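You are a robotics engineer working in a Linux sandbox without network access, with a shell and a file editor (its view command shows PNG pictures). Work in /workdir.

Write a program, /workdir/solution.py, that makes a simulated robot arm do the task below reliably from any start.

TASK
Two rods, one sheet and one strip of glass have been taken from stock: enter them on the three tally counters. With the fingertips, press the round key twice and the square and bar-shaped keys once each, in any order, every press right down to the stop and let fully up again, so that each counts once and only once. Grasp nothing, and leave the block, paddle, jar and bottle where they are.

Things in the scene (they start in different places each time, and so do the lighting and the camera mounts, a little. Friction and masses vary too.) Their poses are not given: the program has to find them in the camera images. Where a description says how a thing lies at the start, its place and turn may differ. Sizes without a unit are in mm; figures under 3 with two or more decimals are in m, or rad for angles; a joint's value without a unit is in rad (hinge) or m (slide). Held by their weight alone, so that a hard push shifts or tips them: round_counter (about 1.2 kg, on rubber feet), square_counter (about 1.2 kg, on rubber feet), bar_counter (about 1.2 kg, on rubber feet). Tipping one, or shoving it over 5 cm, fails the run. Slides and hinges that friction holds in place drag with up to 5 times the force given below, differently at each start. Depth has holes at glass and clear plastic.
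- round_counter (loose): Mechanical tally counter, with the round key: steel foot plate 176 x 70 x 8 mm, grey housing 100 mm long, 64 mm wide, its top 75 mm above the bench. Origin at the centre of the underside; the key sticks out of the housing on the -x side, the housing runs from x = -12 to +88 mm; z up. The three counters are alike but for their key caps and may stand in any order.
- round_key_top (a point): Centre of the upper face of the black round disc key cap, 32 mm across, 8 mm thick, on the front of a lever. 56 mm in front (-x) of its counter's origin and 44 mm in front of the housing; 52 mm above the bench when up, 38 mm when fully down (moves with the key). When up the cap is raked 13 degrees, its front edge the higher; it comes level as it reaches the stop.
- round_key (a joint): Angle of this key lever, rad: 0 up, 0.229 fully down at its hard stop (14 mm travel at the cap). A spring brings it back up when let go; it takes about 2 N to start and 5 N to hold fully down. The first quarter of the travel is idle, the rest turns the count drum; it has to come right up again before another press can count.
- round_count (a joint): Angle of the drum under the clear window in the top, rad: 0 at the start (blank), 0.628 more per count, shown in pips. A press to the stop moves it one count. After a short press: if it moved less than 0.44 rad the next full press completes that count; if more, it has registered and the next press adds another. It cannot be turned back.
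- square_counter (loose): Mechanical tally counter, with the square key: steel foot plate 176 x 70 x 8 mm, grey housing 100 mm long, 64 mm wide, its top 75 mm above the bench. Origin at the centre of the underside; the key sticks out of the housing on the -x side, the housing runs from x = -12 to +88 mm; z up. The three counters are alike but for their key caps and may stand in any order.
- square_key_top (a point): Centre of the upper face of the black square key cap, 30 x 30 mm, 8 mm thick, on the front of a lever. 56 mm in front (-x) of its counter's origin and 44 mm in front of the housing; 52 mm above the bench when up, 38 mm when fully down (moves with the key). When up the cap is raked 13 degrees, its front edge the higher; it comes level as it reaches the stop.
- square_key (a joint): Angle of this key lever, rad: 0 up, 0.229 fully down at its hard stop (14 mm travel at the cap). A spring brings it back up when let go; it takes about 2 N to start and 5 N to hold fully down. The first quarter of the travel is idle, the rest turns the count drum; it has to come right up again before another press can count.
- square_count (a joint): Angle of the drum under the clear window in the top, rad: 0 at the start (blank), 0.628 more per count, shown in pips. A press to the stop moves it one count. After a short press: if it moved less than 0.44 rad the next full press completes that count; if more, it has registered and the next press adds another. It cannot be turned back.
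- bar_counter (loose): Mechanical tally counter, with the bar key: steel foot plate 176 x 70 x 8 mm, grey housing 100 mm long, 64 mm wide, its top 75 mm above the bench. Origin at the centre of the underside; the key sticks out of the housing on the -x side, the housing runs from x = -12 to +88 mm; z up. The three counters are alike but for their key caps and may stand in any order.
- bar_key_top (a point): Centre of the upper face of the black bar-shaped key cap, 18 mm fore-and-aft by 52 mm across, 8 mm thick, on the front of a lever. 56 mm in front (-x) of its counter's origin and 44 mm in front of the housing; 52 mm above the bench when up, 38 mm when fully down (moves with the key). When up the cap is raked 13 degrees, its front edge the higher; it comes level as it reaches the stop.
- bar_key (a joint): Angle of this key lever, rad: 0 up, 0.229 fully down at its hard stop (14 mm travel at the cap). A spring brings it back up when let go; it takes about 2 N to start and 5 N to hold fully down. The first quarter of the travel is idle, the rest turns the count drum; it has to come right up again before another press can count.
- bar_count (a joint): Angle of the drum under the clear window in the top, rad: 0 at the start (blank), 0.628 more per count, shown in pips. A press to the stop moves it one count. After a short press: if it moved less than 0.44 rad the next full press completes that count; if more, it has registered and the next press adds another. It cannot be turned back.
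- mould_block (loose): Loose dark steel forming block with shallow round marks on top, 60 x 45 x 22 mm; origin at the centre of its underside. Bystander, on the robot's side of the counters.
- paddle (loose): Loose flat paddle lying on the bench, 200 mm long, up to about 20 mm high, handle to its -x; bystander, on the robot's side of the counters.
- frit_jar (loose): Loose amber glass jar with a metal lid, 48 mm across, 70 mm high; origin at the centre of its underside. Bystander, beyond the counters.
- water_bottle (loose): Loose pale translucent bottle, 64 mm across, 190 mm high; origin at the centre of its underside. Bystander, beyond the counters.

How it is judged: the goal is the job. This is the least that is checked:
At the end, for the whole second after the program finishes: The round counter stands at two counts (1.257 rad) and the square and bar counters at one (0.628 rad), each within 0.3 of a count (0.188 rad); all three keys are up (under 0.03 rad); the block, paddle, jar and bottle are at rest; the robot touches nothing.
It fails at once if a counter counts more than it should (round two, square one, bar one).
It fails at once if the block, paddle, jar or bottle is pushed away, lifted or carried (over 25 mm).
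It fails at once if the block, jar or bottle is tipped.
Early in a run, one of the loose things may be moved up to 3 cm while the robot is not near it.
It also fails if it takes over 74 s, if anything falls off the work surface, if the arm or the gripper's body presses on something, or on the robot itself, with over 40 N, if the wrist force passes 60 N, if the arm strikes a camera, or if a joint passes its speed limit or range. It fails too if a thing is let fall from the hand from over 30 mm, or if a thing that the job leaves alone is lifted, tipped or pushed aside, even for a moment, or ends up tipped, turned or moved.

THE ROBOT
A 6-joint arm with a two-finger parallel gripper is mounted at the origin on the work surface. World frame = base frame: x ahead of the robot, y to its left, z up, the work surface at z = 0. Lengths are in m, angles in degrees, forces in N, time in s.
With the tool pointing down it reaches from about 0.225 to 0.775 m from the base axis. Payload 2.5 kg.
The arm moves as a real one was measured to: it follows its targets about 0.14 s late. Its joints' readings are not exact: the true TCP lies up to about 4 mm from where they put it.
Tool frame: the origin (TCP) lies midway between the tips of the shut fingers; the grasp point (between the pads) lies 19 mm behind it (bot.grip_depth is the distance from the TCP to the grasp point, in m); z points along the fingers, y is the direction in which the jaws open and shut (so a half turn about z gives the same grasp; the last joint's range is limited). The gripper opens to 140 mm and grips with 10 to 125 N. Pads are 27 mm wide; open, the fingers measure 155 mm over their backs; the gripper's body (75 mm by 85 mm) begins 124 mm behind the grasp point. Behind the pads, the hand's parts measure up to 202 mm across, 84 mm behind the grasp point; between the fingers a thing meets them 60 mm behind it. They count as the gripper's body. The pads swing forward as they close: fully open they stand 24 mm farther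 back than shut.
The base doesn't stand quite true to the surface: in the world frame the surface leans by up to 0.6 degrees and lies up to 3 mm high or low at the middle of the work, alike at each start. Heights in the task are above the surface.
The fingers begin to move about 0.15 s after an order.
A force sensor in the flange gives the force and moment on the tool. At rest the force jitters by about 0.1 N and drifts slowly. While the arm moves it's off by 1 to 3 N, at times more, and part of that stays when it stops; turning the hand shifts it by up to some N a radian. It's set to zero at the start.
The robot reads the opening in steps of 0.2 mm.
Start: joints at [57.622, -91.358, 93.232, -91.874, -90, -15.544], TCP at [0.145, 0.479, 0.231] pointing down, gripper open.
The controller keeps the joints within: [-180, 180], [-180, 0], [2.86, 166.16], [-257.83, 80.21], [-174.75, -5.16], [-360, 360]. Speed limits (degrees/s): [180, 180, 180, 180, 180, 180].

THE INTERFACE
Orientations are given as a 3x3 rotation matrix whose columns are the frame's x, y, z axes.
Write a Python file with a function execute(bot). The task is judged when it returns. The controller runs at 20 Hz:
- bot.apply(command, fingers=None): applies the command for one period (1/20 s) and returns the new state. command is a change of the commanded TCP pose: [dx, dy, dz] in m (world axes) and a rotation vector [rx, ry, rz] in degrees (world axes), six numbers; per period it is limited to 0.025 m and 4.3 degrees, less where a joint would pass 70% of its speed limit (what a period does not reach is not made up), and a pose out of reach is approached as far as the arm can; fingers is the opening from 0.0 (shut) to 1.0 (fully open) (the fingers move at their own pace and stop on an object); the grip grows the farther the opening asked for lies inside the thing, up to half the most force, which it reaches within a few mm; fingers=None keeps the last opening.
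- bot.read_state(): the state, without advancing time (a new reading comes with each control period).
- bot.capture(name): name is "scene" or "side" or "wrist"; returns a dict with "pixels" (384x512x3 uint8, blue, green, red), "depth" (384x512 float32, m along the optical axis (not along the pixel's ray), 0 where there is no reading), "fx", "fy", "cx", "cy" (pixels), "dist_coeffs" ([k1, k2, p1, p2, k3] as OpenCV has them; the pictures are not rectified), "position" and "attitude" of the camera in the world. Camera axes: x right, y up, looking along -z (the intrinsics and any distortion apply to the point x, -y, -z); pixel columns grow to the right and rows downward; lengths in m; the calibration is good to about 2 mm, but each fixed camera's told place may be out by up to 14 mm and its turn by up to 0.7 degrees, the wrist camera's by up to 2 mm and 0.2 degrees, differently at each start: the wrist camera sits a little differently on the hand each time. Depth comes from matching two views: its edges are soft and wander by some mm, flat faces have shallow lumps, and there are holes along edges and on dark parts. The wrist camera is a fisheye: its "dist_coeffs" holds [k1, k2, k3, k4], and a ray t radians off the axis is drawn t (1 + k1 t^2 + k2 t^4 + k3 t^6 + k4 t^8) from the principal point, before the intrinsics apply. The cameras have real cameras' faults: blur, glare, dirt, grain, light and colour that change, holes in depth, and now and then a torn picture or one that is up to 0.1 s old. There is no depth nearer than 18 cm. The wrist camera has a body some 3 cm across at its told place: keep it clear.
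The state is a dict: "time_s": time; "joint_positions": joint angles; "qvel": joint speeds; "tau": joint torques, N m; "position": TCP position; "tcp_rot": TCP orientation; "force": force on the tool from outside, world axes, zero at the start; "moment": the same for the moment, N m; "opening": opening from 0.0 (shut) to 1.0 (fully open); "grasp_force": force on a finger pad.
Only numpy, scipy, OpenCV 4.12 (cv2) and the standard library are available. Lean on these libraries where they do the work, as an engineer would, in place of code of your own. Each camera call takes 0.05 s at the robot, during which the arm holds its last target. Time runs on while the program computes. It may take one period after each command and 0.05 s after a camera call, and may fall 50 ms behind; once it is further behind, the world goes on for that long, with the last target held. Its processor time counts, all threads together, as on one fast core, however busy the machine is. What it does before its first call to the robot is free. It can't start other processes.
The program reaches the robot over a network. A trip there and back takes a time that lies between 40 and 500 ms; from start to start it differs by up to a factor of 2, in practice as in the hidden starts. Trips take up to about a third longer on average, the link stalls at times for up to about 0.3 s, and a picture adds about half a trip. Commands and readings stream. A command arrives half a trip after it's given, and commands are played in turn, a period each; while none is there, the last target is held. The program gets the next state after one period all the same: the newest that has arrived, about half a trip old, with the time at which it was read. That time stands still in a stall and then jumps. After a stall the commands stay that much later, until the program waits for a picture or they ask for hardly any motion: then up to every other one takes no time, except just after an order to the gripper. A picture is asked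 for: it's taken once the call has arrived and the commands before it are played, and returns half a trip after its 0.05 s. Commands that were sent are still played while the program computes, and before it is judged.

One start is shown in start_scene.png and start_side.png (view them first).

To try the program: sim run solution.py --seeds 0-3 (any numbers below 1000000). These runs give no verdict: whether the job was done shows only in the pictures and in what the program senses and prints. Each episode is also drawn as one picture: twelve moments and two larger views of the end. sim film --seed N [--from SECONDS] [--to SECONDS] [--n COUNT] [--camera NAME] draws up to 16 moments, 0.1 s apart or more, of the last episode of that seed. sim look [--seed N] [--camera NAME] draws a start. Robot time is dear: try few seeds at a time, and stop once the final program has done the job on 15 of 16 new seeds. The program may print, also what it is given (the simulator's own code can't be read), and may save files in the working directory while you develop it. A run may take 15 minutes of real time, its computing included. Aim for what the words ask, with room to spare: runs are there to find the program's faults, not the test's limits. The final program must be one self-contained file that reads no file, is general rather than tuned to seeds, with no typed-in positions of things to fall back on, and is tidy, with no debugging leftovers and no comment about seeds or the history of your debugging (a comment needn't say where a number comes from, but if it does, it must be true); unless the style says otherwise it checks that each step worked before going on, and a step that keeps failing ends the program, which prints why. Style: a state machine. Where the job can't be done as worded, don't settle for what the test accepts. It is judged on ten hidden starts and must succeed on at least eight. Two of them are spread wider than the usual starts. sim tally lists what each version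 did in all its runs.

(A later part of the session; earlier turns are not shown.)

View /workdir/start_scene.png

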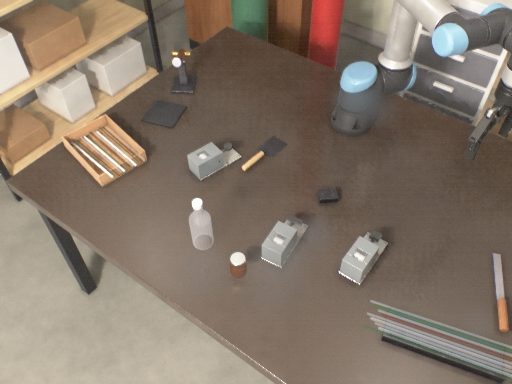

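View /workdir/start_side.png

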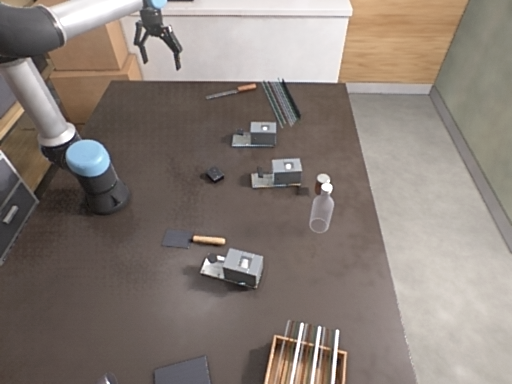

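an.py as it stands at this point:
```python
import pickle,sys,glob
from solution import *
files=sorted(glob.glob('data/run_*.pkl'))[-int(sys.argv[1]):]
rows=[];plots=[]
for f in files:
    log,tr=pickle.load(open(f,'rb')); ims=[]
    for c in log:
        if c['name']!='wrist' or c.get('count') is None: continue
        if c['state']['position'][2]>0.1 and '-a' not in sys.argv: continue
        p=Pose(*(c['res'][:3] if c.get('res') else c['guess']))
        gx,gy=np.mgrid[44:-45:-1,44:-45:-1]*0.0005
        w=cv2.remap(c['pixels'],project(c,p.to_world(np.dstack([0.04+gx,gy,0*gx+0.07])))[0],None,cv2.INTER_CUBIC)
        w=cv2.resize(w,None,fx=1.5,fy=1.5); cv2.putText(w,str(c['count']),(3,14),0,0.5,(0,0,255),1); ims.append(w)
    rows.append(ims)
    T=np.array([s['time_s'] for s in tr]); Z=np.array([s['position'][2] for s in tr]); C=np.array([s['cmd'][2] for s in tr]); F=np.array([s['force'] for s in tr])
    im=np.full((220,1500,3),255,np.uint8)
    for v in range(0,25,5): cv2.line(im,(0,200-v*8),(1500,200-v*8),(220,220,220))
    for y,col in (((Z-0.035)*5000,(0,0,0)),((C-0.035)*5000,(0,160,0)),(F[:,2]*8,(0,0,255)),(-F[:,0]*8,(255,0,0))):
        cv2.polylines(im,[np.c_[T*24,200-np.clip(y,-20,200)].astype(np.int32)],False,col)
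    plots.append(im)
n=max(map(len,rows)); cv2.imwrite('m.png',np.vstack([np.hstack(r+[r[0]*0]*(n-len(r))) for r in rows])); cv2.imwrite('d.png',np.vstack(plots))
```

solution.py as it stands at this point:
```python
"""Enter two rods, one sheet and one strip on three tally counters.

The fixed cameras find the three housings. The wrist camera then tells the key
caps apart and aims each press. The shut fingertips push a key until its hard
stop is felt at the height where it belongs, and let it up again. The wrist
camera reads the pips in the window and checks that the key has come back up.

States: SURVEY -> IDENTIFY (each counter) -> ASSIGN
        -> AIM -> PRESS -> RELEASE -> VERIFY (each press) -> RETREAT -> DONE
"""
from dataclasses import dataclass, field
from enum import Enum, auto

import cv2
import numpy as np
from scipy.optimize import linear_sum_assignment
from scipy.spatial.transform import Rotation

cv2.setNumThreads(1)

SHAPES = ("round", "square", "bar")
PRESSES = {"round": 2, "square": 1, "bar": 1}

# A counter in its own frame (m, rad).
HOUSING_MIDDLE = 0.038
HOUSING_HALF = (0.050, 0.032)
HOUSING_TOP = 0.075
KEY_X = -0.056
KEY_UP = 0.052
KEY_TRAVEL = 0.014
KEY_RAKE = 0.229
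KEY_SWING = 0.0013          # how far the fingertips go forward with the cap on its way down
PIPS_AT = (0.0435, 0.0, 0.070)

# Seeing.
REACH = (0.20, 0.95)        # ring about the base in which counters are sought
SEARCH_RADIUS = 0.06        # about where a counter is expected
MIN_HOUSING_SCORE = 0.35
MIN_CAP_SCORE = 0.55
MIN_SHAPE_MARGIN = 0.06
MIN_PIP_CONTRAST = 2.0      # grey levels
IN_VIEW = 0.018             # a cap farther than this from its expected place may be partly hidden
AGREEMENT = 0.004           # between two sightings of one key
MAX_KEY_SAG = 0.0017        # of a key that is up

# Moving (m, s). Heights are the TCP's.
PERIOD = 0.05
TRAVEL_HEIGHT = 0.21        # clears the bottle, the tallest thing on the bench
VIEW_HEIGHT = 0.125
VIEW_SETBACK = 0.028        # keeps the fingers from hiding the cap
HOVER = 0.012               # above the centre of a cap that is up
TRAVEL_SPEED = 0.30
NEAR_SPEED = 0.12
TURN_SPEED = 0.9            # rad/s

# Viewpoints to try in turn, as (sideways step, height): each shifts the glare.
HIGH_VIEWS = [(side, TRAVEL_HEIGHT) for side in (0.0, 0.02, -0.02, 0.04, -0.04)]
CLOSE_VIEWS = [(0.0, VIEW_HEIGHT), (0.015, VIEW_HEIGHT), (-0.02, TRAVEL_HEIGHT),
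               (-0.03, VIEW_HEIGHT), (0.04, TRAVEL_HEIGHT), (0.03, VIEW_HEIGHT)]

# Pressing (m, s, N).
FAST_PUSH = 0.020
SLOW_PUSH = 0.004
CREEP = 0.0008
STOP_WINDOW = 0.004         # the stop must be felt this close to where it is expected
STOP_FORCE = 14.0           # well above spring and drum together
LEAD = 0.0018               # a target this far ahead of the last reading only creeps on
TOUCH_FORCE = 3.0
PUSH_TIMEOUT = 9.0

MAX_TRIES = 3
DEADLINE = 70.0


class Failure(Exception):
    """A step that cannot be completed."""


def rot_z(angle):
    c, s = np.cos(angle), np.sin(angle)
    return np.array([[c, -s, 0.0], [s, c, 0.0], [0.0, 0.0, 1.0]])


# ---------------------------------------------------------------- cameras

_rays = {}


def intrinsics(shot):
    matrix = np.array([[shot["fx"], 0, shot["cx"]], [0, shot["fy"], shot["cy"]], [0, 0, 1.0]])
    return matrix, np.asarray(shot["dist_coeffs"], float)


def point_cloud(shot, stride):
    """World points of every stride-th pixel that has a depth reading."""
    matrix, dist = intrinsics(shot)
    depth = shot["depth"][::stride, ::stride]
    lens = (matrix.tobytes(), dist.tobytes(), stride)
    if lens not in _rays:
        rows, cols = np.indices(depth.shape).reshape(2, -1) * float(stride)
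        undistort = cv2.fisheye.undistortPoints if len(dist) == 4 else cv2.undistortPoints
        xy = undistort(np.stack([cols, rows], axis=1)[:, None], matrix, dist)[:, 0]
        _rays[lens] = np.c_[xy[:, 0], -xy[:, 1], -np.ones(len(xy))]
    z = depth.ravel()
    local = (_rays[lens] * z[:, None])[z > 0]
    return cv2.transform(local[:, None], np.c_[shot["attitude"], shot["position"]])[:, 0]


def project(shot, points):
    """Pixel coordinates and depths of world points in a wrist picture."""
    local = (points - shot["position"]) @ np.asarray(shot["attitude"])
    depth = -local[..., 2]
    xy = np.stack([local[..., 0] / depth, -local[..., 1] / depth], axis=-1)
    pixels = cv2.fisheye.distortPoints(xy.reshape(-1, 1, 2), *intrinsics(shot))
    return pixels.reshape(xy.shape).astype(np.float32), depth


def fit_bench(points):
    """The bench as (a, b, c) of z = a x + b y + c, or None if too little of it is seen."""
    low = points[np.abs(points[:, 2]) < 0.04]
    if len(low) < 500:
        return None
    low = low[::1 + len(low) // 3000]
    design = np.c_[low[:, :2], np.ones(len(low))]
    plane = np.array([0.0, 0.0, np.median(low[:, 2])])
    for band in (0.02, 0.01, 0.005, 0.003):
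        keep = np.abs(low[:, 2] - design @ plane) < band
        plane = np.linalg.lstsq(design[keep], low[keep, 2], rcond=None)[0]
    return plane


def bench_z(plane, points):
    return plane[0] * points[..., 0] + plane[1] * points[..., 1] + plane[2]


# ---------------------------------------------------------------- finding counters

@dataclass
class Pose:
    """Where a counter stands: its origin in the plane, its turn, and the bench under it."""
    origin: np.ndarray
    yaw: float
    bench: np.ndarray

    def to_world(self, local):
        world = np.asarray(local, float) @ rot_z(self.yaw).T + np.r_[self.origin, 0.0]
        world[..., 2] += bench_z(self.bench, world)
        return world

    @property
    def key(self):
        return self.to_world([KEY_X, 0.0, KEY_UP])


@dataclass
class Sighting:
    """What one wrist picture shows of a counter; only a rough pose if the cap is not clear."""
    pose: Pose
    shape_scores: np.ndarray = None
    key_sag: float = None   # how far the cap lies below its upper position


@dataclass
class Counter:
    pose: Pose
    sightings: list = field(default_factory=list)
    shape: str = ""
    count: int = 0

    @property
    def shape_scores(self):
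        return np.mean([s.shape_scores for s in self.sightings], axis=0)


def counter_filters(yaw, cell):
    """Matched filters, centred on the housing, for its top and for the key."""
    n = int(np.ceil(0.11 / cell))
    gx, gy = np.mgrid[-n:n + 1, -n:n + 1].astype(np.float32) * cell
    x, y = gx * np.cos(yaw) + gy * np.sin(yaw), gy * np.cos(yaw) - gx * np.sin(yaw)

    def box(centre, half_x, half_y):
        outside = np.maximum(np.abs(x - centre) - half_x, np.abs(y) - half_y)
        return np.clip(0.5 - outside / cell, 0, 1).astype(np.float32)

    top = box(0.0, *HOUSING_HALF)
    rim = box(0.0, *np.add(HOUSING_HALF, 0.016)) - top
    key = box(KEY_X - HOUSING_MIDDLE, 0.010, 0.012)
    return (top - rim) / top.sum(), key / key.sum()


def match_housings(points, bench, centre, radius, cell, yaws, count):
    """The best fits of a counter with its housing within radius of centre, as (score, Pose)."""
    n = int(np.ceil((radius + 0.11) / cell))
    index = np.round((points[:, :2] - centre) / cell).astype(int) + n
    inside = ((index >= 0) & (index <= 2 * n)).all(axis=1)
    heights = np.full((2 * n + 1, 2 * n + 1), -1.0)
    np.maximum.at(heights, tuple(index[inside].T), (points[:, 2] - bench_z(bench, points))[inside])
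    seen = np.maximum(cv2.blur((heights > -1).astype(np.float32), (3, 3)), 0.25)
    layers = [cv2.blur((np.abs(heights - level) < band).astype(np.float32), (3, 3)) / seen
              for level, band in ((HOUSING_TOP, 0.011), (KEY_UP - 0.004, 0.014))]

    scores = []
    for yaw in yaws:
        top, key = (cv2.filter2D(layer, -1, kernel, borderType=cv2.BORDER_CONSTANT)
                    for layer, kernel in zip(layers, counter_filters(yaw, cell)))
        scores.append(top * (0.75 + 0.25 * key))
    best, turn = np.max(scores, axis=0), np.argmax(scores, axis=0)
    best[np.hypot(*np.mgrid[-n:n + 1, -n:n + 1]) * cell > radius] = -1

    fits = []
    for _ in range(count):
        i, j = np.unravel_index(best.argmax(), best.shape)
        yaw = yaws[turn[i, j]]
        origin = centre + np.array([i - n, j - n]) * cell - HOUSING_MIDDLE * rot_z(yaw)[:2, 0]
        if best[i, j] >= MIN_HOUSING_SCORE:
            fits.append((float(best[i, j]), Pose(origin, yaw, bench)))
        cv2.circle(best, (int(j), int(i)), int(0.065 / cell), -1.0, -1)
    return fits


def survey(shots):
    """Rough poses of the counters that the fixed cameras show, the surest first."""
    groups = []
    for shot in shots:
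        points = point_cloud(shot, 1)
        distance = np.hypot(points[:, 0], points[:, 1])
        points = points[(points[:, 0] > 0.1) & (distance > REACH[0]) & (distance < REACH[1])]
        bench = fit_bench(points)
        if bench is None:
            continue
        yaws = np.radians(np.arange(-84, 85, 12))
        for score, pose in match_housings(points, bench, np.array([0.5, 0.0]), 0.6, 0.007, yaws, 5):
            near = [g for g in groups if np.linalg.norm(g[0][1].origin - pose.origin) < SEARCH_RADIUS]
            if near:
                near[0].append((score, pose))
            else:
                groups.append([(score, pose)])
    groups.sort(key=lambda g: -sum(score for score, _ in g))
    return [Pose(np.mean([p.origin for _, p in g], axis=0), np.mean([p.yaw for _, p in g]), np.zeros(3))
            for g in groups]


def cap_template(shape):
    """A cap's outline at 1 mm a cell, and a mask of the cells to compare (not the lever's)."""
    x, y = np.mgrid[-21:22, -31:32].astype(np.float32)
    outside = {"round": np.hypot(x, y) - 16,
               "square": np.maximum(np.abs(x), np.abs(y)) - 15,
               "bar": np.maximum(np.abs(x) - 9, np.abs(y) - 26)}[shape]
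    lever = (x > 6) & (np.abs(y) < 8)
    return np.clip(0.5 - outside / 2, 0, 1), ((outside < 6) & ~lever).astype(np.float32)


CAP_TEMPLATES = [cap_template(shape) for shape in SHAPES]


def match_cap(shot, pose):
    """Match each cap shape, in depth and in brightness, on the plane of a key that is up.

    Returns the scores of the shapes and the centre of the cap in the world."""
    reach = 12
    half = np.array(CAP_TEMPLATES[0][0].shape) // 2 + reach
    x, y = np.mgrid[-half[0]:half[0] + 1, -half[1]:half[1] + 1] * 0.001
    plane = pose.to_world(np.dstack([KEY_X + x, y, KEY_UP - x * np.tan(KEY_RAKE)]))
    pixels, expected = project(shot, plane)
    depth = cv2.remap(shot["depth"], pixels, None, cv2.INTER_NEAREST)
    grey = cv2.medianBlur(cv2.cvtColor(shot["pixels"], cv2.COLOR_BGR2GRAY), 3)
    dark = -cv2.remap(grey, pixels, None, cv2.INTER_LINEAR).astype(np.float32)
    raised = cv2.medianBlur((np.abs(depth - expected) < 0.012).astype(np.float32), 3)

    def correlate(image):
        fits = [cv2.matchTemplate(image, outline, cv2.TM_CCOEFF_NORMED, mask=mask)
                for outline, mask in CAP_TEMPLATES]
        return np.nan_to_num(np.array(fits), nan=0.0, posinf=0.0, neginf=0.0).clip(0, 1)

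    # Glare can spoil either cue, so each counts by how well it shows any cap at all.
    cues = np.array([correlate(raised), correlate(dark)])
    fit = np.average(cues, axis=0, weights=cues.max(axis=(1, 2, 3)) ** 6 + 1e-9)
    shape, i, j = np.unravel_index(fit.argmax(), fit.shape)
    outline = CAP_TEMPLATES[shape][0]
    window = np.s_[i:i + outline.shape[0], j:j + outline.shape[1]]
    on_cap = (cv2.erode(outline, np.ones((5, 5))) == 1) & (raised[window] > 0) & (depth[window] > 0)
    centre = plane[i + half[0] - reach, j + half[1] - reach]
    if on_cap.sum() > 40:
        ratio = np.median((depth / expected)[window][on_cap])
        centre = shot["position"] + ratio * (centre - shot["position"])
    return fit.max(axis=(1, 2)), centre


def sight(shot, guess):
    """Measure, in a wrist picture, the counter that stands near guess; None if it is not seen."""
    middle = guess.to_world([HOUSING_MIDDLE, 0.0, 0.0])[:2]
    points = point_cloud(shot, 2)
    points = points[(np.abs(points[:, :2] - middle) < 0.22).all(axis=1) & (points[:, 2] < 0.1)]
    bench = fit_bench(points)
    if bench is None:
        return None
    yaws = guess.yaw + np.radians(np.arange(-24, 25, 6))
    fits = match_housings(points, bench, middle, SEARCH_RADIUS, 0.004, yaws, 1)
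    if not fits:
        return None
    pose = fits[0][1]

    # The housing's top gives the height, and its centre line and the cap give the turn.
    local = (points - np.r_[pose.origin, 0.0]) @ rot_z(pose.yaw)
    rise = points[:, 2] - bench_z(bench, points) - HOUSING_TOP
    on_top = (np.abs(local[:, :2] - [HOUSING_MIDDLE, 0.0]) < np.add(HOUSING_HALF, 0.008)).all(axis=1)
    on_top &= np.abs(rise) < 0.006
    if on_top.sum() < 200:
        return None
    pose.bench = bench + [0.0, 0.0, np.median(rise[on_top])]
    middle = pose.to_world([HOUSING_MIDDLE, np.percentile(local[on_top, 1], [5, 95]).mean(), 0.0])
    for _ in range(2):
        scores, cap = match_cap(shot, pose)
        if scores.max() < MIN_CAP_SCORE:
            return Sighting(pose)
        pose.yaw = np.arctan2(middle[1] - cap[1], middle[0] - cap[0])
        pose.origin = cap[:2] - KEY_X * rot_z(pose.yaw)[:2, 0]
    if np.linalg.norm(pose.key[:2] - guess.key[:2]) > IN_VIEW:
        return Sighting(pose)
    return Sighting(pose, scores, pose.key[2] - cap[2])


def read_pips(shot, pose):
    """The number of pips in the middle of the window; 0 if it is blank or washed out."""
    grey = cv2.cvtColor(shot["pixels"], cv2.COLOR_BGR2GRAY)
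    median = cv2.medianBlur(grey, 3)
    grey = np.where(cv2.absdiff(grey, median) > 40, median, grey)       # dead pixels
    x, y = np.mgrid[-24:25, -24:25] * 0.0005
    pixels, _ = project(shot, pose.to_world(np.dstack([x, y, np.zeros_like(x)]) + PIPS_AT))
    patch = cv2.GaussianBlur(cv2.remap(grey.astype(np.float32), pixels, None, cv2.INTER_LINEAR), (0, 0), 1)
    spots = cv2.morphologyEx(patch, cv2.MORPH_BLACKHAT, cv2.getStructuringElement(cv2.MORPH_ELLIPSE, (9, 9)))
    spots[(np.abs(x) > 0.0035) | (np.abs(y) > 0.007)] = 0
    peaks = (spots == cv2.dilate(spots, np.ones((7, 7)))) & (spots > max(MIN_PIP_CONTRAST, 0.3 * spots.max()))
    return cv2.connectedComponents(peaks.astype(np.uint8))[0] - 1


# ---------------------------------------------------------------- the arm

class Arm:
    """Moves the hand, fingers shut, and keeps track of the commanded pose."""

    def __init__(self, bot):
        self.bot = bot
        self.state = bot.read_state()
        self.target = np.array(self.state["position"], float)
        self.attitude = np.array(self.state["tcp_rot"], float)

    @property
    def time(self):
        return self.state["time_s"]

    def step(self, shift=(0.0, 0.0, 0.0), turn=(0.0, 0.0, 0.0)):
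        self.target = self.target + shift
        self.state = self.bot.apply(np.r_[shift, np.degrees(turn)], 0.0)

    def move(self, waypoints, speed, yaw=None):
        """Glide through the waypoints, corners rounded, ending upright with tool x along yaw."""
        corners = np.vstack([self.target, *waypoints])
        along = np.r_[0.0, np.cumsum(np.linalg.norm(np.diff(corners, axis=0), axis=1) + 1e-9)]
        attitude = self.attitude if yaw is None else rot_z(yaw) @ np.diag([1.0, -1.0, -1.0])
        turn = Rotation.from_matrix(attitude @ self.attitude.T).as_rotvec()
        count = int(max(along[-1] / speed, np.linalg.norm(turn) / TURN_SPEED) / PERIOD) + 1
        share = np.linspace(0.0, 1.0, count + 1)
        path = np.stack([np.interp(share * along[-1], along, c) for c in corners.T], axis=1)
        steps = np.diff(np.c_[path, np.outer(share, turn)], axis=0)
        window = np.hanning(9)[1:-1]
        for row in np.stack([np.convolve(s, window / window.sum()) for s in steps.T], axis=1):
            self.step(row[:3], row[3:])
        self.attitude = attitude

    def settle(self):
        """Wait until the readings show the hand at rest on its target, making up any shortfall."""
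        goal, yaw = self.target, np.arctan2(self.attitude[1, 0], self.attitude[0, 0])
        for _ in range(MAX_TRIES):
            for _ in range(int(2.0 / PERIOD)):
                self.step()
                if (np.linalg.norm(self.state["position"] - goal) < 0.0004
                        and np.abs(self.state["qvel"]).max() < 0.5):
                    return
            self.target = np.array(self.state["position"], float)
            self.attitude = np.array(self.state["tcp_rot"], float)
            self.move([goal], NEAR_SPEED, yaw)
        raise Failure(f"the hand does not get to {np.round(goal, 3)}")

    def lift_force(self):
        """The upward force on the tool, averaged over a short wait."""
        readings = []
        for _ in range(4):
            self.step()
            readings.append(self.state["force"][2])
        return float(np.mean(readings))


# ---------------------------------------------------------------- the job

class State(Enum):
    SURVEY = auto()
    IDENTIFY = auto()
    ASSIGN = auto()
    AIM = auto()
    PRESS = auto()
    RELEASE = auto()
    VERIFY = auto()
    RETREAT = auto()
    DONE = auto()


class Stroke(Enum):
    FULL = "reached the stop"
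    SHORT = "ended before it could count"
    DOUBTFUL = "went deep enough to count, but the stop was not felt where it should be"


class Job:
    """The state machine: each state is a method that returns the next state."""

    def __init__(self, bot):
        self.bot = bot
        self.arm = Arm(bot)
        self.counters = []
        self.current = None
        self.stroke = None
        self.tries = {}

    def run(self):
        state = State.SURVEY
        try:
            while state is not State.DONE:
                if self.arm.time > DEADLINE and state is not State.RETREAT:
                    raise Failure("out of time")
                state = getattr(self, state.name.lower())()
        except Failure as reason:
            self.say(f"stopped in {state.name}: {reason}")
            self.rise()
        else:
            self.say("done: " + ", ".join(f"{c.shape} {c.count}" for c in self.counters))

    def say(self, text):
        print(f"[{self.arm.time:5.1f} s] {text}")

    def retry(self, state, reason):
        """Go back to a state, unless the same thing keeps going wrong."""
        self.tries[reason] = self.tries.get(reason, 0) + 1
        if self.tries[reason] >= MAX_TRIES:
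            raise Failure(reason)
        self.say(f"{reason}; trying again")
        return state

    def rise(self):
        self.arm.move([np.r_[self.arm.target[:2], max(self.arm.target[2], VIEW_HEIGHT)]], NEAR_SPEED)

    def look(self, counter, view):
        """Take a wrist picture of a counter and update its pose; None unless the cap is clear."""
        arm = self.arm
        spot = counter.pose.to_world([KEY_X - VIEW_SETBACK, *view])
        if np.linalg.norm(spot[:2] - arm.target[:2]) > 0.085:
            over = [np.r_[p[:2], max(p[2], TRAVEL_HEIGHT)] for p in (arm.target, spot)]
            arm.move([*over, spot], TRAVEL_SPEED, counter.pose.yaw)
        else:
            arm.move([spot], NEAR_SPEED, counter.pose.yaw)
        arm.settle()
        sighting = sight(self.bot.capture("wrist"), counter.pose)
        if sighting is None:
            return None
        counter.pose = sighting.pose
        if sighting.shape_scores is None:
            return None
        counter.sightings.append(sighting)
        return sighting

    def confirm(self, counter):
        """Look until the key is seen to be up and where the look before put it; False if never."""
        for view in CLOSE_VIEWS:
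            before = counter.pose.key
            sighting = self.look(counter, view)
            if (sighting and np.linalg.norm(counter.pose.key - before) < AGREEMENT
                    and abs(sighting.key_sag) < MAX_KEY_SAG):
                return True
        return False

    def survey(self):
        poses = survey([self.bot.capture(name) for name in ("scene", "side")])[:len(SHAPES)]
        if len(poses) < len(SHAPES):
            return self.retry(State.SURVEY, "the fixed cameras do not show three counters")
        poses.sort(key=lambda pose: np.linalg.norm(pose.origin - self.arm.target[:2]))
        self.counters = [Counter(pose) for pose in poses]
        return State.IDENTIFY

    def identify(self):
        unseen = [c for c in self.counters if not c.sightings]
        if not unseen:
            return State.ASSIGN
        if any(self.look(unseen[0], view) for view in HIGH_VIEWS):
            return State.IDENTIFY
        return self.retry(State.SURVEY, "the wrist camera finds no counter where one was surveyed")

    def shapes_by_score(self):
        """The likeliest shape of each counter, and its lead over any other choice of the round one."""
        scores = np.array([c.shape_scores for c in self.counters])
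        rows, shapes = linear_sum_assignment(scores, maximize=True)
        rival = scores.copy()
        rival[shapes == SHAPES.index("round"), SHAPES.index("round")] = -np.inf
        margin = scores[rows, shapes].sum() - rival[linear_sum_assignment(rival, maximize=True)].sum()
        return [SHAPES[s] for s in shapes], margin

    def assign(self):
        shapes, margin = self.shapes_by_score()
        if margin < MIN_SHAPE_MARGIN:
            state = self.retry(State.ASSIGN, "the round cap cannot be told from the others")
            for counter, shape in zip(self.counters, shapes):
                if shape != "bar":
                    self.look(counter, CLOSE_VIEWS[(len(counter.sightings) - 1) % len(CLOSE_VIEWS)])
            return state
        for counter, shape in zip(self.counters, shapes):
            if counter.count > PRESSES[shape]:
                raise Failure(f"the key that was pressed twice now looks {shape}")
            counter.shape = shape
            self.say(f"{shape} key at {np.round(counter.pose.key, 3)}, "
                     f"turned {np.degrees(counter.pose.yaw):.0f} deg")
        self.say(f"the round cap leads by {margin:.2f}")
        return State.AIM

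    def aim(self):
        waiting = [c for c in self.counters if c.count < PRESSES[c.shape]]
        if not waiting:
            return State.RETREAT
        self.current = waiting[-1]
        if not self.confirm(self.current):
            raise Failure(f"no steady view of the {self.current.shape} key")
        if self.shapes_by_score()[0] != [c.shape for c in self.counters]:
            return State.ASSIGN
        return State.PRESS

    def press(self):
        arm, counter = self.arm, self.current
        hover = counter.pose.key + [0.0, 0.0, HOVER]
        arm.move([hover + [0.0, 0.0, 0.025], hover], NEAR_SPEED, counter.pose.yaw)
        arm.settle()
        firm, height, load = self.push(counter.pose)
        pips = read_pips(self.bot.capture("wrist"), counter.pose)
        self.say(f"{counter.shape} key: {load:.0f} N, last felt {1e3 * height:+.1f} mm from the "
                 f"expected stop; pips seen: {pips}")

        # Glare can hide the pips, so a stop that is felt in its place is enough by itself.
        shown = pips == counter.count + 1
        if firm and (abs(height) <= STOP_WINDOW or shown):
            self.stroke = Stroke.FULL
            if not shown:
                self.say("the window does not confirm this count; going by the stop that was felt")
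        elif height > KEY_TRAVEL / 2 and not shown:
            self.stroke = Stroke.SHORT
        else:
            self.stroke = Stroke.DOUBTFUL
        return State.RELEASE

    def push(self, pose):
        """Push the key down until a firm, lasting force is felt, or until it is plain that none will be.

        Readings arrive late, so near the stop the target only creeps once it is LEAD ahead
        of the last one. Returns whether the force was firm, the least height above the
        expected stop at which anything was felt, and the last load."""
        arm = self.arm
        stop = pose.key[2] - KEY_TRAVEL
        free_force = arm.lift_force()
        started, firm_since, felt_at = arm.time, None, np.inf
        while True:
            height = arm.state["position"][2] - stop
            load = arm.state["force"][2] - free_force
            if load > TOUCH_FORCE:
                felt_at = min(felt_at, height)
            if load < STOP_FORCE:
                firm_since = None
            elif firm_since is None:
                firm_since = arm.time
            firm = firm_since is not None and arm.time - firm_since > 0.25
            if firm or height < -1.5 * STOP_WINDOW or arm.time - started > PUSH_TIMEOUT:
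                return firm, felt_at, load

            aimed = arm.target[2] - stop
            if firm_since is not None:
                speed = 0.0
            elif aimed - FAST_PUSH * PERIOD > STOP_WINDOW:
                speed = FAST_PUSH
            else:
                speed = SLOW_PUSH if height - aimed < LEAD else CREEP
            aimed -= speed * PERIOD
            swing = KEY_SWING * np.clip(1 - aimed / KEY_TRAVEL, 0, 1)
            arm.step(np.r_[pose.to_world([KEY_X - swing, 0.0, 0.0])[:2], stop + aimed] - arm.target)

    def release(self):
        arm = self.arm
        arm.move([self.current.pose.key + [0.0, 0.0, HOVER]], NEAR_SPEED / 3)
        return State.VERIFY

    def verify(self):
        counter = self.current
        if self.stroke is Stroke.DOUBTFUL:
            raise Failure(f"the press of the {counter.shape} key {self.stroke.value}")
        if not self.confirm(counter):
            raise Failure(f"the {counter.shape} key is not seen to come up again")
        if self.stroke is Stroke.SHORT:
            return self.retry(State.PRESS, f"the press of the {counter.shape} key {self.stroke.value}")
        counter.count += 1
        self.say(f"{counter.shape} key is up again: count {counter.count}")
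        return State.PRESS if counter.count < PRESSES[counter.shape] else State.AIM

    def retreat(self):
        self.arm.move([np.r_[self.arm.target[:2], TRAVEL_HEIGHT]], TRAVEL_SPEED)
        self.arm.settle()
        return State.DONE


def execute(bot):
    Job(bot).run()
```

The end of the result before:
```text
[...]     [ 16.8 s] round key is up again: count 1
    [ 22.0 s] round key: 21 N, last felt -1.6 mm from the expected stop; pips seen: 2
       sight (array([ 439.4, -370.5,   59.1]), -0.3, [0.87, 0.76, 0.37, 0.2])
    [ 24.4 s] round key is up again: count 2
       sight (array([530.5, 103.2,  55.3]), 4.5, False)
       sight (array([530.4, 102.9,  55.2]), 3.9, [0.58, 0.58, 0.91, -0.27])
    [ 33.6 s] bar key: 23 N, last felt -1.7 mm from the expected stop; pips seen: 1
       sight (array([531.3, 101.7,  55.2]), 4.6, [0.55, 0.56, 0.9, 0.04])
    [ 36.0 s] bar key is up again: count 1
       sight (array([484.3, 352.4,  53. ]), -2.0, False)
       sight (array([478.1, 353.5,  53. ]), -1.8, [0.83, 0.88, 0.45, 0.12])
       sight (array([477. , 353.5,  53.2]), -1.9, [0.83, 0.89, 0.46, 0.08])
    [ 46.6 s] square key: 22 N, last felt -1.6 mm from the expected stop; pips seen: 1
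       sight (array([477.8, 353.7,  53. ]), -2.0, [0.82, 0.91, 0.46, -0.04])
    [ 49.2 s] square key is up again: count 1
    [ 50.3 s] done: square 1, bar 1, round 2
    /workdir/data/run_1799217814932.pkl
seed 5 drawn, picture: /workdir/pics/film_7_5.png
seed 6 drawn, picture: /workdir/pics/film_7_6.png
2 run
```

```bash
cd /workdir; python3 an.py 2; sed -n 1,80p solution.py; sed -n '/^class State/,$p' solution.py
```

View /workdir/d.png

```text
"""Enter two rods, one sheet and one strip on three tally counters.

The fixed cameras find the three housings. The wrist camera then tells the key
caps apart and aims each press. The shut fingertips push a key until its hard
stop is felt at the height where it belongs, and let it up again. The wrist
camera reads the pips in the window and checks that the key has come back up.

States: SURVEY -> IDENTIFY (each counter) -> ASSIGN
        -> AIM -> PRESS -> RELEASE -> VERIFY (each press) -> RETREAT -> DONE
"""
from dataclasses import dataclass, field
from enum import Enum, auto

import cv2
import numpy as np
from scipy.optimize import linear_sum_assignment
from scipy.spatial.transform import Rotation

cv2.setNumThreads(1)

SHAPES = ("round", "square", "bar")
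PRESSES = {"round": 2, "square": 1, "bar": 1}

# A counter in its own frame (m, rad).
HOUSING_MIDDLE = 0.038
HOUSING_HALF = (0.050, 0.032)
HOUSING_TOP = 0.075
KEY_X = -0.056
KEY_UP = 0.052
KEY_TRAVEL = 0.014
KEY_RAKE = 0.229
KEY_SWING = 0.0013          # how far the fingertips go forward with the cap on its way down
PIPS_AT = (0.0435, 0.0, 0.070)

# Seeing.
REACH = (0.20, 0.95)        # ring about the base in which counters are sought
SEARCH_RADIUS = 0.06        # about where a counter is expected
MIN_HOUSING_SCORE = 0.35
MIN_CAP_SCORE = 0.55
MIN_SHAPE_MARGIN = 0.06
MIN_PIP_CONTRAST = 2.0      # grey levels
IN_VIEW = 0.018             # a cap farther than this from its expected place may be partly hidden
AGREEMENT = 0.004           # between two sightings of one key
MAX_KEY_SAG = 0.0017        # of a key that is up

# Moving (m, s). Heights are the TCP's.
PERIOD = 0.05
TRAVEL_HEIGHT = 0.21        # clears the bottle, the tallest thing on the bench
VIEW_HEIGHT = 0.125
VIEW_SETBACK = 0.028        # keeps the fingers from hiding the cap
HOVER = 0.012               # above the centre of a cap that is up
TRAVEL_SPEED = 0.30
NEAR_SPEED = 0.12
TURN_SPEED = 0.9            # rad/s

# Viewpoints to try in turn, as (sideways step, height): each shifts the glare.
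HIGH_VIEWS = [(side, TRAVEL_HEIGHT) for side in (0.0, 0.02, -0.02, 0.04, -0.04)]
CLOSE_VIEWS = [(0.0, VIEW_HEIGHT), (0.015, VIEW_HEIGHT), (-0.02, TRAVEL_HEIGHT),
               (-0.03, VIEW_HEIGHT), (0.04, TRAVEL_HEIGHT), (0.03, VIEW_HEIGHT)]

# Pressing (m, s, N).
FAST_PUSH = 0.020
SLOW_PUSH = 0.004
CREEP = 0.0008
STOP_WINDOW = 0.004         # the stop must be felt this close to where it is expected
STOP_FORCE = 14.0           # well above spring and drum together
LEAD = 0.0018               # a target this far ahead of the last reading only creeps on
TOUCH_FORCE = 3.0
PUSH_TIMEOUT = 9.0

MAX_TRIES = 3
DEADLINE = 70.0


class Failure(Exception):
    """A step that cannot be completed."""


def rot_z(angle):
    c, s = np.cos(angle), np.sin(angle)
class State(Enum):
    SURVEY = auto()
    IDENTIFY = auto()
    ASSIGN = auto()
    AIM = auto()
    PRESS = auto()
    RELEASE = auto()
    VERIFY = auto()
    RETREAT = auto()
    DONE = auto()


class Stroke(Enum):
    FULL = "reached the stop"
    SHORT = "ended before it could count"
    DOUBTFUL = "went deep enough to count, but the stop was not felt where it should be"


class Job:
    """The state machine: each state is a method that returns the next state."""

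    def __init__(self, bot):
        self.bot = bot
        self.arm = Arm(bot)
        self.counters = []
        self.current = None
        self.stroke = None
        self.tries = {}

    def run(self):
        state = State.SURVEY
        try:
            while state is not State.DONE:
                if self.arm.time > DEADLINE and state is not State.RETREAT:
                    raise Failure("out of time")
                state = getattr(self, state.name.lower())()
        except Failure as reason:
            self.say(f"stopped in {state.name}: {reason}")
            self.rise()
        else:
            self.say("done: " + ", ".join(f"{c.shape} {c.count}" for c in self.counters))

    def say(self, text):
        print(f"[{self.arm.time:5.1f} s] {text}")

    def retry(self, state, reason):
        """Go back to a state, unless the same thing keeps going wrong."""
        self.tries[reason] = self.tries.get(reason, 0) + 1
        if self.tries[reason] >= MAX_TRIES:
            raise Failure(reason)
        self.say(f"{reason}; trying again")
        return state

    def rise(self):
        self.arm.move([np.r_[self.arm.target[:2], max(self.arm.target[2], VIEW_HEIGHT)]], NEAR_SPEED)

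    def look(self, counter, view):
        """Take a wrist picture of a counter and update its pose; None unless the cap is clear."""
        arm = self.arm
        spot = counter.pose.to_world([KEY_X - VIEW_SETBACK, *view])
        if np.linalg.norm(spot[:2] - arm.target[:2]) > 0.085:
            over = [np.r_[p[:2], max(p[2], TRAVEL_HEIGHT)] for p in (arm.target, spot)]
            arm.move([*over, spot], TRAVEL_SPEED, counter.pose.yaw)
        else:
            arm.move([spot], NEAR_SPEED, counter.pose.yaw)
        arm.settle()
        sighting = sight(self.bot.capture("wrist"), counter.pose)
        if sighting is None:
            return None
        counter.pose = sighting.pose
        if sighting.shape_scores is None:
            return None
        counter.sightings.append(sighting)
        return sighting

    def confirm(self, counter):
        """Look until the key is seen to be up and where the look before put it; False if never."""
        for view in CLOSE_VIEWS:
            before = counter.pose.key
            sighting = self.look(counter, view)
            if (sighting and np.linalg.norm(counter.pose.key - before) < AGREEMENT
                    and abs(sighting.key_sag) < MAX_KEY_SAG):
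                return True
        return False

    def survey(self):
        poses = survey([self.bot.capture(name) for name in ("scene", "side")])[:len(SHAPES)]
        if len(poses) < len(SHAPES):
            return self.retry(State.SURVEY, "the fixed cameras do not show three counters")
        poses.sort(key=lambda pose: np.linalg.norm(pose.origin - self.arm.target[:2]))
        self.counters = [Counter(pose) for pose in poses]
        return State.IDENTIFY

    def identify(self):
        unseen = [c for c in self.counters if not c.sightings]
        if not unseen:
            return State.ASSIGN
        if any(self.look(unseen[0], view) for view in HIGH_VIEWS):
            return State.IDENTIFY
        return self.retry(State.SURVEY, "the wrist camera finds no counter where one was surveyed")

    def shapes_by_score(self):
        """The likeliest shape of each counter, and its lead over any other choice of the round one."""
        scores = np.array([c.shape_scores for c in self.counters])
        rows, shapes = linear_sum_assignment(scores, maximize=True)
        rival = scores.copy()
        rival[shapes == SHAPES.index("round"), SHAPES.index("round")] = -np.inf
        margin = scores[rows, shapes].sum() - rival[linear_sum_assignment(rival, maximize=True)].sum()
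        return [SHAPES[s] for s in shapes], margin

    def assign(self):
        shapes, margin = self.shapes_by_score()
        if margin < MIN_SHAPE_MARGIN:
            state = self.retry(State.ASSIGN, "the round cap cannot be told from the others")
            for counter, shape in zip(self.counters, shapes):
                if shape != "bar":
                    self.look(counter, CLOSE_VIEWS[(len(counter.sightings) - 1) % len(CLOSE_VIEWS)])
            return state
        for counter, shape in zip(self.counters, shapes):
            if counter.count > PRESSES[shape]:
                raise Failure(f"the key that was pressed twice now looks {shape}")
            counter.shape = shape
            self.say(f"{shape} key at {np.round(counter.pose.key, 3)}, "
                     f"turned {np.degrees(counter.pose.yaw):.0f} deg")
        self.say(f"the round cap leads by {margin:.2f}")
        return State.AIM

    def aim(self):
        waiting = [c for c in self.counters if c.count < PRESSES[c.shape]]
        if not waiting:
            return State.RETREAT
        self.current = waiting[-1]
        if not self.confirm(self.current):
            raise Failure(f"no steady view of the {self.current.shape} key")
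        if self.shapes_by_score()[0] != [c.shape for c in self.counters]:
            return State.ASSIGN
        return State.PRESS

    def press(self):
        arm, counter = self.arm, self.current
        hover = counter.pose.key + [0.0, 0.0, HOVER]
        arm.move([hover + [0.0, 0.0, 0.025], hover], NEAR_SPEED, counter.pose.yaw)
        arm.settle()
        firm, height, load = self.push(counter.pose)
        pips = read_pips(self.bot.capture("wrist"), counter.pose)
        self.say(f"{counter.shape} key: {load:.0f} N, last felt {1e3 * height:+.1f} mm from the "
                 f"expected stop; pips seen: {pips}")

        # Glare can hide the pips, so a stop that is felt in its place is enough by itself.
        shown = pips == counter.count + 1
        if firm and (abs(height) <= STOP_WINDOW or shown):
            self.stroke = Stroke.FULL
            if not shown:
                self.say("the window does not confirm this count; going by the stop that was felt")
        elif height > KEY_TRAVEL / 2 and not shown:
            self.stroke = Stroke.SHORT
        else:
            self.stroke = Stroke.DOUBTFUL
        return State.RELEASE

    def push(self, pose):
        """Push the key down until a firm, lasting force is felt, or until it is plain that none will be.

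        Readings arrive late, so near the stop the target only creeps once it is LEAD ahead
        of the last one. Returns whether the force was firm, the least height above the
        expected stop at which anything was felt, and the last load."""
        arm = self.arm
        stop = pose.key[2] - KEY_TRAVEL
        free_force = arm.lift_force()
        started, firm_since, felt_at = arm.time, None, np.inf
        while True:
            height = arm.state["position"][2] - stop
            load = arm.state["force"][2] - free_force
            if load > TOUCH_FORCE:
                felt_at = min(felt_at, height)
            if load < STOP_FORCE:
                firm_since = None
            elif firm_since is None:
                firm_since = arm.time
            firm = firm_since is not None and arm.time - firm_since > 0.25
            if firm or height < -1.5 * STOP_WINDOW or arm.time - started > PUSH_TIMEOUT:
                return firm, felt_at, load

            aimed = arm.target[2] - stop
            if firm_since is not None:
                speed = 0.0
            elif aimed - FAST_PUSH * PERIOD > STOP_WINDOW:
                speed = FAST_PUSH
            else:
                speed = SLOW_PUSH if height - aimed < LEAD else CREEP
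            aimed -= speed * PERIOD
            swing = KEY_SWING * np.clip(1 - aimed / KEY_TRAVEL, 0, 1)
            arm.step(np.r_[pose.to_world([KEY_X - swing, 0.0, 0.0])[:2], stop + aimed] - arm.target)

    def release(self):
        arm = self.arm
        arm.move([self.current.pose.key + [0.0, 0.0, HOVER]], NEAR_SPEED / 3)
        return State.VERIFY

    def verify(self):
        counter = self.current
        if self.stroke is Stroke.DOUBTFUL:
            raise Failure(f"the press of the {counter.shape} key {self.stroke.value}")
        if not self.confirm(counter):
            raise Failure(f"the {counter.shape} key is not seen to come up again")
        if self.stroke is Stroke.SHORT:
            return self.retry(State.PRESS, f"the press of the {counter.shape} key {self.stroke.value}")
        counter.count += 1
        self.say(f"{counter.shape} key is up again: count {counter.count}")
        return State.PRESS if counter.count < PRESSES[counter.shape] else State.AIM

    def retreat(self):
        self.arm.move([np.r_[self.arm.target[:2], TRAVEL_HEIGHT]], TRAVEL_SPEED)
        self.arm.settle()
        return State.DONE


def execute(bot):
    Job(bot).run()
```

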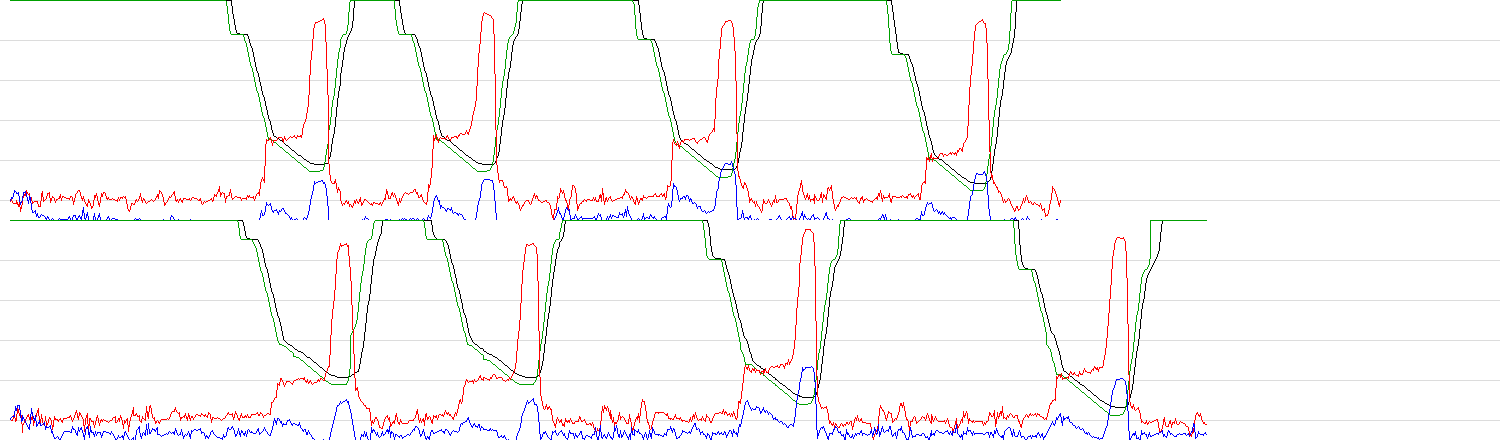

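```bash
cd /workdir; python3 - <<'EOF'
s=open('solution.py').read()
def rep(a,b):
    global s
    assert s.count(a)==1,a
    s=s.replace(a,b)
rep('def survey(shots):','def find_counters(shots):')
rep('''        poses = survey([self.bot.capture(name) for name in ("scene", "side")])[:len(SHAPES)]
''','''        shots = [self.bot.capture(name) for name in ("scene", "side")]
        poses = find_counters(shots)[:len(SHAPES)]
''')
a=s.index('    def identify(self'); b=s.index('    def shapes_by_score')
s=s[:a]+'''    def identify(self):
        unseen = [c for c in self.counters if not c.sightings]
        if unseen:
            if any(self.look(unseen[0], view) for view in HIGH_VIEWS):
                return State.IDENTIFY
            return self.retry(State.SURVEY, "the wrist camera finds no counter where one was surveyed")
        if pdist([c.pose.key for c in self.counters]).min() < HOUSING_HALF[1]:
            return self.retry(State.SURVEY, "one counter was taken for two")
        return State.ASSIGN

'''+s[b:]
rep('from scipy.spatial.transform','from scipy.spatial.distance import pdist\nfrom scipy.spatial.transform')
rep('''    spots = cv2.morphologyEx(patch, cv2.MORPH_BLACKHAT, cv2.getStructuringElement(cv2.MORPH_ELLIPSE, (9, 9)))
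''','''    disc = cv2.getStructuringElement(cv2.MORPH_ELLIPSE, (9, 9))
    spots = cv2.morphologyEx(cv2.GaussianBlur(patch, (0, 0), 1), cv2.MORPH_BLACKHAT, disc)
''')
rep('''cv2.GaussianBlur(cv2.remap(grey.astype(np.float32), pixels, None, cv2.INTER_LINEAR), (0, 0), 1)''','''cv2.remap(grey.astype(np.float32), pixels, None, cv2.INTER_LINEAR)''')
rep('''    peaks = (spots == cv2.dilate(spots, np.ones((7, 7)))) & (spots > max(MIN_PIP_CONTRAST, 0.3 * spots.max()))
''','''    strong = spots > max(MIN_PIP_CONTRAST, 0.3 * spots.max())
    peaks = strong & (spots == cv2.dilate(spots, np.ones((7, 7))))
''')
rep('''                    self.look(counter, CLOSE_VIEWS[(len(counter.sightings) - 1) % len(CLOSE_VIEWS)])
''','''                    next_view = (len(counter.sightings) - 1) % len(CLOSE_VIEWS)
                    self.look(counter, CLOSE_VIEWS[next_view])
''')
rep('''until a firm, lasting force is felt, or until it is plain that none will be.''','''until a firm, lasting force is felt, or plainly none will be.''')
rep('''        arm = self.arm
        arm.move([self.current.pose.key''','''        self.arm.move([self.current.pose.key''')
rep('''    def rise(self):
        self.arm.move([np.r_[self.arm.target[:2], max(self.arm.target[2], VIEW_HEIGHT)]], NEAR_SPEED)
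''','''    def rise(self):
        self.arm.move([np.r_[self.arm.target[:2], TRAVEL_HEIGHT]], NEAR_SPEED)
''')
rep('''        self.arm.move([np.r_[self.arm.target[:2], TRAVEL_HEIGHT]], TRAVEL_SPEED)
''','''        self.rise()
''')
open('solution.py','w').write(s)
EOF
awk 'length>105' solution.py; sim run solution.py --seeds 100-103
```

```text
seed 100: ran (43.25 s, 0.15 s of it while the program computed)
  peaks (forces smoothed over 0.04 s; joint_speed as a share of its limit): {'wrist_N': 25.44, 'joint_speed': 0.21}
  printed:
    [  5.8 s] square key at [0.54  0.156 0.055], turned 31 deg
    [  5.8 s] bar key at [0.472 0.021 0.056], turned -4 deg
    [  5.8 s] round key at [ 0.464 -0.27   0.058], turned -17 deg
    [  5.8 s] the round cap leads by 0.19
    [ 12.2 s] round key: 21 N, last felt -1.2 mm from the expected stop; pips seen: 1
    [ 14.6 s] round key is up again: count 1
    [ 19.4 s] round key: 21 N, last felt -1.2 mm from the expected stop; pips seen: 2
    [ 21.8 s] round key is up again: count 2
    [ 29.1 s] bar key: 24 N, last felt -1.4 mm from the expected stop; pips seen: 1
    [ 31.5 s] bar key is up again: count 1
    [ 38.0 s] square key: 20 N, last felt -1.2 mm from the expected stop; pips seen: 1
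    [ 40.4 s] square key is up again: count 1
    [ 41.9 s] done: square 1, bar 1, round 2
seed 101: ran (44.17 s, 0.07 s of it while the program computed)
  peaks (forces smoothed over 0.04 s; joint_speed as a share of its limit): {'wrist_N': 31.04, 'joint_speed': 0.32}
  printed:
    [  5.9 s] bar key at [0.562 0.16  0.054], turned -0 deg
    [  5.9 s] square key at [ 0.451 -0.024  0.055], turned -34 deg
    [  5.9 s] round key at [ 0.506 -0.241  0.057], turned -8 deg
    [  5.9 s] the round cap leads by 0.18
    [ 12.4 s] round key: 23 N, last felt -0.7 mm from the expected stop; pips seen: 1
    [ 14.9 s] round key is up again: count 1
    [ 19.7 s] round key: 22 N, last felt -0.6 mm from the expected stop; pips seen: 2
    [ 22.1 s] round key is up again: count 2
    [ 29.4 s] square key: 29 N, last felt -0.9 mm from the expected stop; pips seen: 1
    [ 32.0 s] square key is up again: count 1
    [ 38.9 s] bar key: 22 N, last felt -0.7 mm from the expected stop; pips seen: 1
    [ 41.3 s] bar key is up again: count 1
    [ 42.8 s] done: bar 1, square 1, round 2
seed 102: ran (40.19 s, 0.07 s of it while the program computed)
  peaks (forces smoothed over 0.04 s; joint_speed as a share of its limit): {'wrist_N': 23.11, 'joint_speed': 0.41}
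  printed:
    [  6.6 s] bar key at [0.445 0.364 0.048], turned -7 deg
    [  6.6 s] round key at [ 0.479 -0.079  0.052], turned -34 deg
    [  6.6 s] square key at [ 0.492 -0.281  0.054], turned 12 deg
    [  6.6 s] the round cap leads by 0.23
    [ 12.0 s] square key: 21 N, last felt +2.9 mm from the expected stop; pips seen: 1
    [ 14.3 s] square key is up again: count 1
    [ 20.0 s] round key: 21 N, last felt +2.8 mm from the expected stop; pips seen: 1
    [ 22.3 s] round key is up again: count 1
    [ 26.1 s] round key: 22 N, last felt +2.7 mm from the expected stop; pips seen: 2
    [ 28.5 s] round key is up again: count 2
    [ 35.1 s] bar key: 20 N, last felt +2.7 mm from the expected stop; pips seen: 1
    [ 37.4 s] bar key is up again: count 1
    [ 38.9 s] done: bar 1, round 2, square 1
seed 103: ran (42.1 s, 0.08 s of it while the program computed)
  peaks (forces smoothed over 0.04 s; joint_speed as a share of its limit): {'wrist_N': 28.44, 'joint_speed': 0.26}
  printed:
    [  5.5 s] square key at [0.447 0.146 0.053], turned 9 deg
    [  5.5 s] bar key at [0.45  0.017 0.054], turned 17 deg
    [  5.5 s] round key at [ 0.497 -0.213  0.056], turned 21 deg
    [  5.5 s] the round cap leads by 0.22
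    [ 11.7 s] round key: 22 N, last felt -0.1 mm from the expected stop; pips seen: 1
    [ 14.1 s] round key is up again: count 1
    [ 18.8 s] round key: 24 N, last felt -0.2 mm from the expected stop; pips seen: 2
    [ 21.2 s] round key is up again: count 2
    [ 28.0 s] bar key: 23 N, last felt -0.3 mm from the expected stop; pips seen: 1
    [ 30.3 s] bar key is up again: count 1
    [ 36.9 s] square key: 26 N, last felt -0.4 mm from the expected stop; pips seen: 1
    [ 39.2 s] square key is up again: count 1
    [ 40.7 s] done: square 1, bar 1, round 2
seed 100 drawn, picture: /workdir/pics/film_11_100.png
seed 101 drawn, picture: /workdir/pics/film_11_101.png
seed 102 drawn, picture: /workdir/pics/film_11_102.png
seed 103 drawn, picture: /workdir/pics/film_11_103.png
4 run
```

```bash
cd /workdir; python3 - <<'EOF'
s=open('solution.py').read()
def rep(a,b):
    global s
    assert s.count(a)==1,a
    s=s.replace(a,b)
rep('''STOP_WINDOW = 0.004         # the stop must be felt this close to where it is expected
''','''STOP_WINDOW = 0.0055        # the stop must be felt this close to where it is expected
SLOW_ZONE = 0.0025          # slow this far above a stop, once one has been felt
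''')
rep('''        self.stroke = None
''','''        self.stroke = None
        self.slow_from = STOP_WINDOW    # height above the expected stop at which a push slows
''')
rep('''            self.stroke = Stroke.FULL
''','''            self.stroke = Stroke.FULL
            self.slow_from = height + SLOW_ZONE     # the camera's error is alike at every key
''')
rep('height < -1.5 * STOP_WINDOW','height < -STOP_WINDOW')
rep('aimed - FAST_PUSH * PERIOD > STOP_WINDOW','aimed - FAST_PUSH * PERIOD > self.slow_from')
rep('PUSH_TIMEOUT = 9.0','PUSH_TIMEOUT = 14.0')
open('solution.py','w').write(s)
EOF
sim run solution.py --seeds 200-203
```

```text
seed 200: ran (41.41 s, 0.09 s of it while the program computed)
  peaks (forces smoothed over 0.04 s; joint_speed as a share of its limit): {'wrist_N': 24.03, 'joint_speed': 0.21}
  printed:
    [  5.7 s] round key at [0.54  0.188 0.053], turned 3 deg
    [  5.7 s] bar key at [0.619 0.033 0.054], turned -0 deg
    [  5.7 s] square key at [ 0.541 -0.283  0.057], turned -12 deg
    [  5.7 s] the round cap leads by 0.19
    [ 11.8 s] square key: 20 N, last felt +0.7 mm from the expected stop; pips seen: 0
    [ 11.8 s] the window does not confirm this count; going by the stop that was felt
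    [ 14.2 s] square key is up again: count 1
    [ 21.1 s] bar key: 20 N, last felt +0.4 mm from the expected stop; pips seen: 0
    [ 21.1 s] the window does not confirm this count; going by the stop that was felt
    [ 23.4 s] bar key is up again: count 1
    [ 29.6 s] round key: 23 N, last felt +0.5 mm from the expected stop; pips seen: 0
    [ 29.6 s] the window does not confirm this count; going by the stop that was felt
    [ 31.9 s] round key is up again: count 1
    [ 36.1 s] round key: 22 N, last felt +0.4 mm from the expected stop; pips seen: 0
    [ 36.1 s] the window does not confirm this count; going by the stop that was felt
    [ 38.5 s] round key is up again: count 2
    [ 40.0 s] done: round 2, bar 1, square 1
seed 201: ran (41.23 s, 0.1 s of it while the program computed)
  peaks (forces smoothed over 0.04 s; joint_speed as a share of its limit): {'wrist_N': 23.03, 'joint_speed': 0.21}
  printed:
    [  6.3 s] bar key at [0.465 0.214 0.052], turned 8 deg
    [  6.3 s] round key at [0.536 0.055 0.054], turned 5 deg
    [  6.3 s] square key at [ 0.497 -0.2    0.056], turned -13 deg
    [  6.3 s] the round cap leads by 0.19
    [ 12.4 s] square key: 22 N, last felt +0.5 mm from the expected stop; pips seen: 1
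    [ 14.7 s] square key is up again: count 1
    [ 21.3 s] round key: 21 N, last felt +0.5 mm from the expected stop; pips seen: 1
    [ 23.7 s] round key is up again: count 1
    [ 27.8 s] round key: 22 N, last felt +0.5 mm from the expected stop; pips seen: 2
    [ 30.1 s] round key is up again: count 2
    [ 36.1 s] bar key: 21 N, last felt +0.4 mm from the expected stop; pips seen: 1
    [ 38.4 s] bar key is up again: count 1
    [ 39.9 s] done: bar 1, round 2, square 1
seed 202: ran (41.45 s, 0.07 s of it while the program computed)
  peaks (forces smoothed over 0.04 s; joint_speed as a share of its limit): {'wrist_N': 26.94, 'joint_speed': 0.33}
  printed:
    [  6.1 s] bar key at [0.528 0.177 0.053], turned -20 deg
    [  6.1 s] round key at [0.553 0.023 0.054], turned -6 deg
    [  6.1 s] square key at [ 0.383 -0.219  0.056], turned -9 deg
    [  6.1 s] the round cap leads by 0.17
    [ 12.3 s] square key: 26 N, last felt +0.1 mm from the expected stop; pips seen: 1
    [ 14.7 s] square key is up again: count 1
    [ 21.3 s] round key: 23 N, last felt +0.2 mm from the expected stop; pips seen: 1
    [ 23.7 s] round key is up again: count 1
    [ 27.8 s] round key: 22 N, last felt +0.3 mm from the expected stop; pips seen: 2
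    [ 30.2 s] round key is up again: count 2
    [ 36.2 s] bar key: 21 N, last felt +0.1 mm from the expected stop; pips seen: 1
    [ 38.6 s] bar key is up again: count 1
    [ 40.1 s] done: bar 1, round 2, square 1
seed 203: ran (42.42 s, 0.08 s of it while the program computed)
  peaks (forces smoothed over 0.04 s; joint_speed as a share of its limit): {'wrist_N': 21.25, 'joint_speed': 0.32}
  printed:
    [  6.6 s] bar key at [0.49  0.333 0.051], turned -17 deg
    [  6.6 s] round key at [0.609 0.13  0.053], turned 11 deg
    [  6.6 s] square key at [ 0.602 -0.224  0.056], turned 21 deg
    [  6.6 s] the round cap leads by 0.19
    [ 12.7 s] square key: 19 N, last felt +1.4 mm from the expected stop; pips seen: 1
    [ 15.1 s] square key is up again: count 1
    [ 21.9 s] round key: 20 N, last felt +1.3 mm from the expected stop; pips seen: 1
    [ 24.3 s] round key is up again: count 1
    [ 28.6 s] round key: 20 N, last felt +1.3 mm from the expected stop; pips seen: 2
    [ 30.9 s] round key is up again: count 2
    [ 37.1 s] bar key: 20 N, last felt +1.3 mm from the expected stop; pips seen: 1
    [ 39.5 s] bar key is up again: count 1
    [ 41.0 s] done: bar 1, round 2, square 1
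seed 200 drawn, picture: /workdir/pics/film_15_200.png
seed 201 drawn, picture: /workdir/pics/film_15_201.png
seed 202 drawn, picture: /workdir/pics/film_15_202.png
seed 203 drawn, picture: /workdir/pics/film_15_203.png
4 run
```

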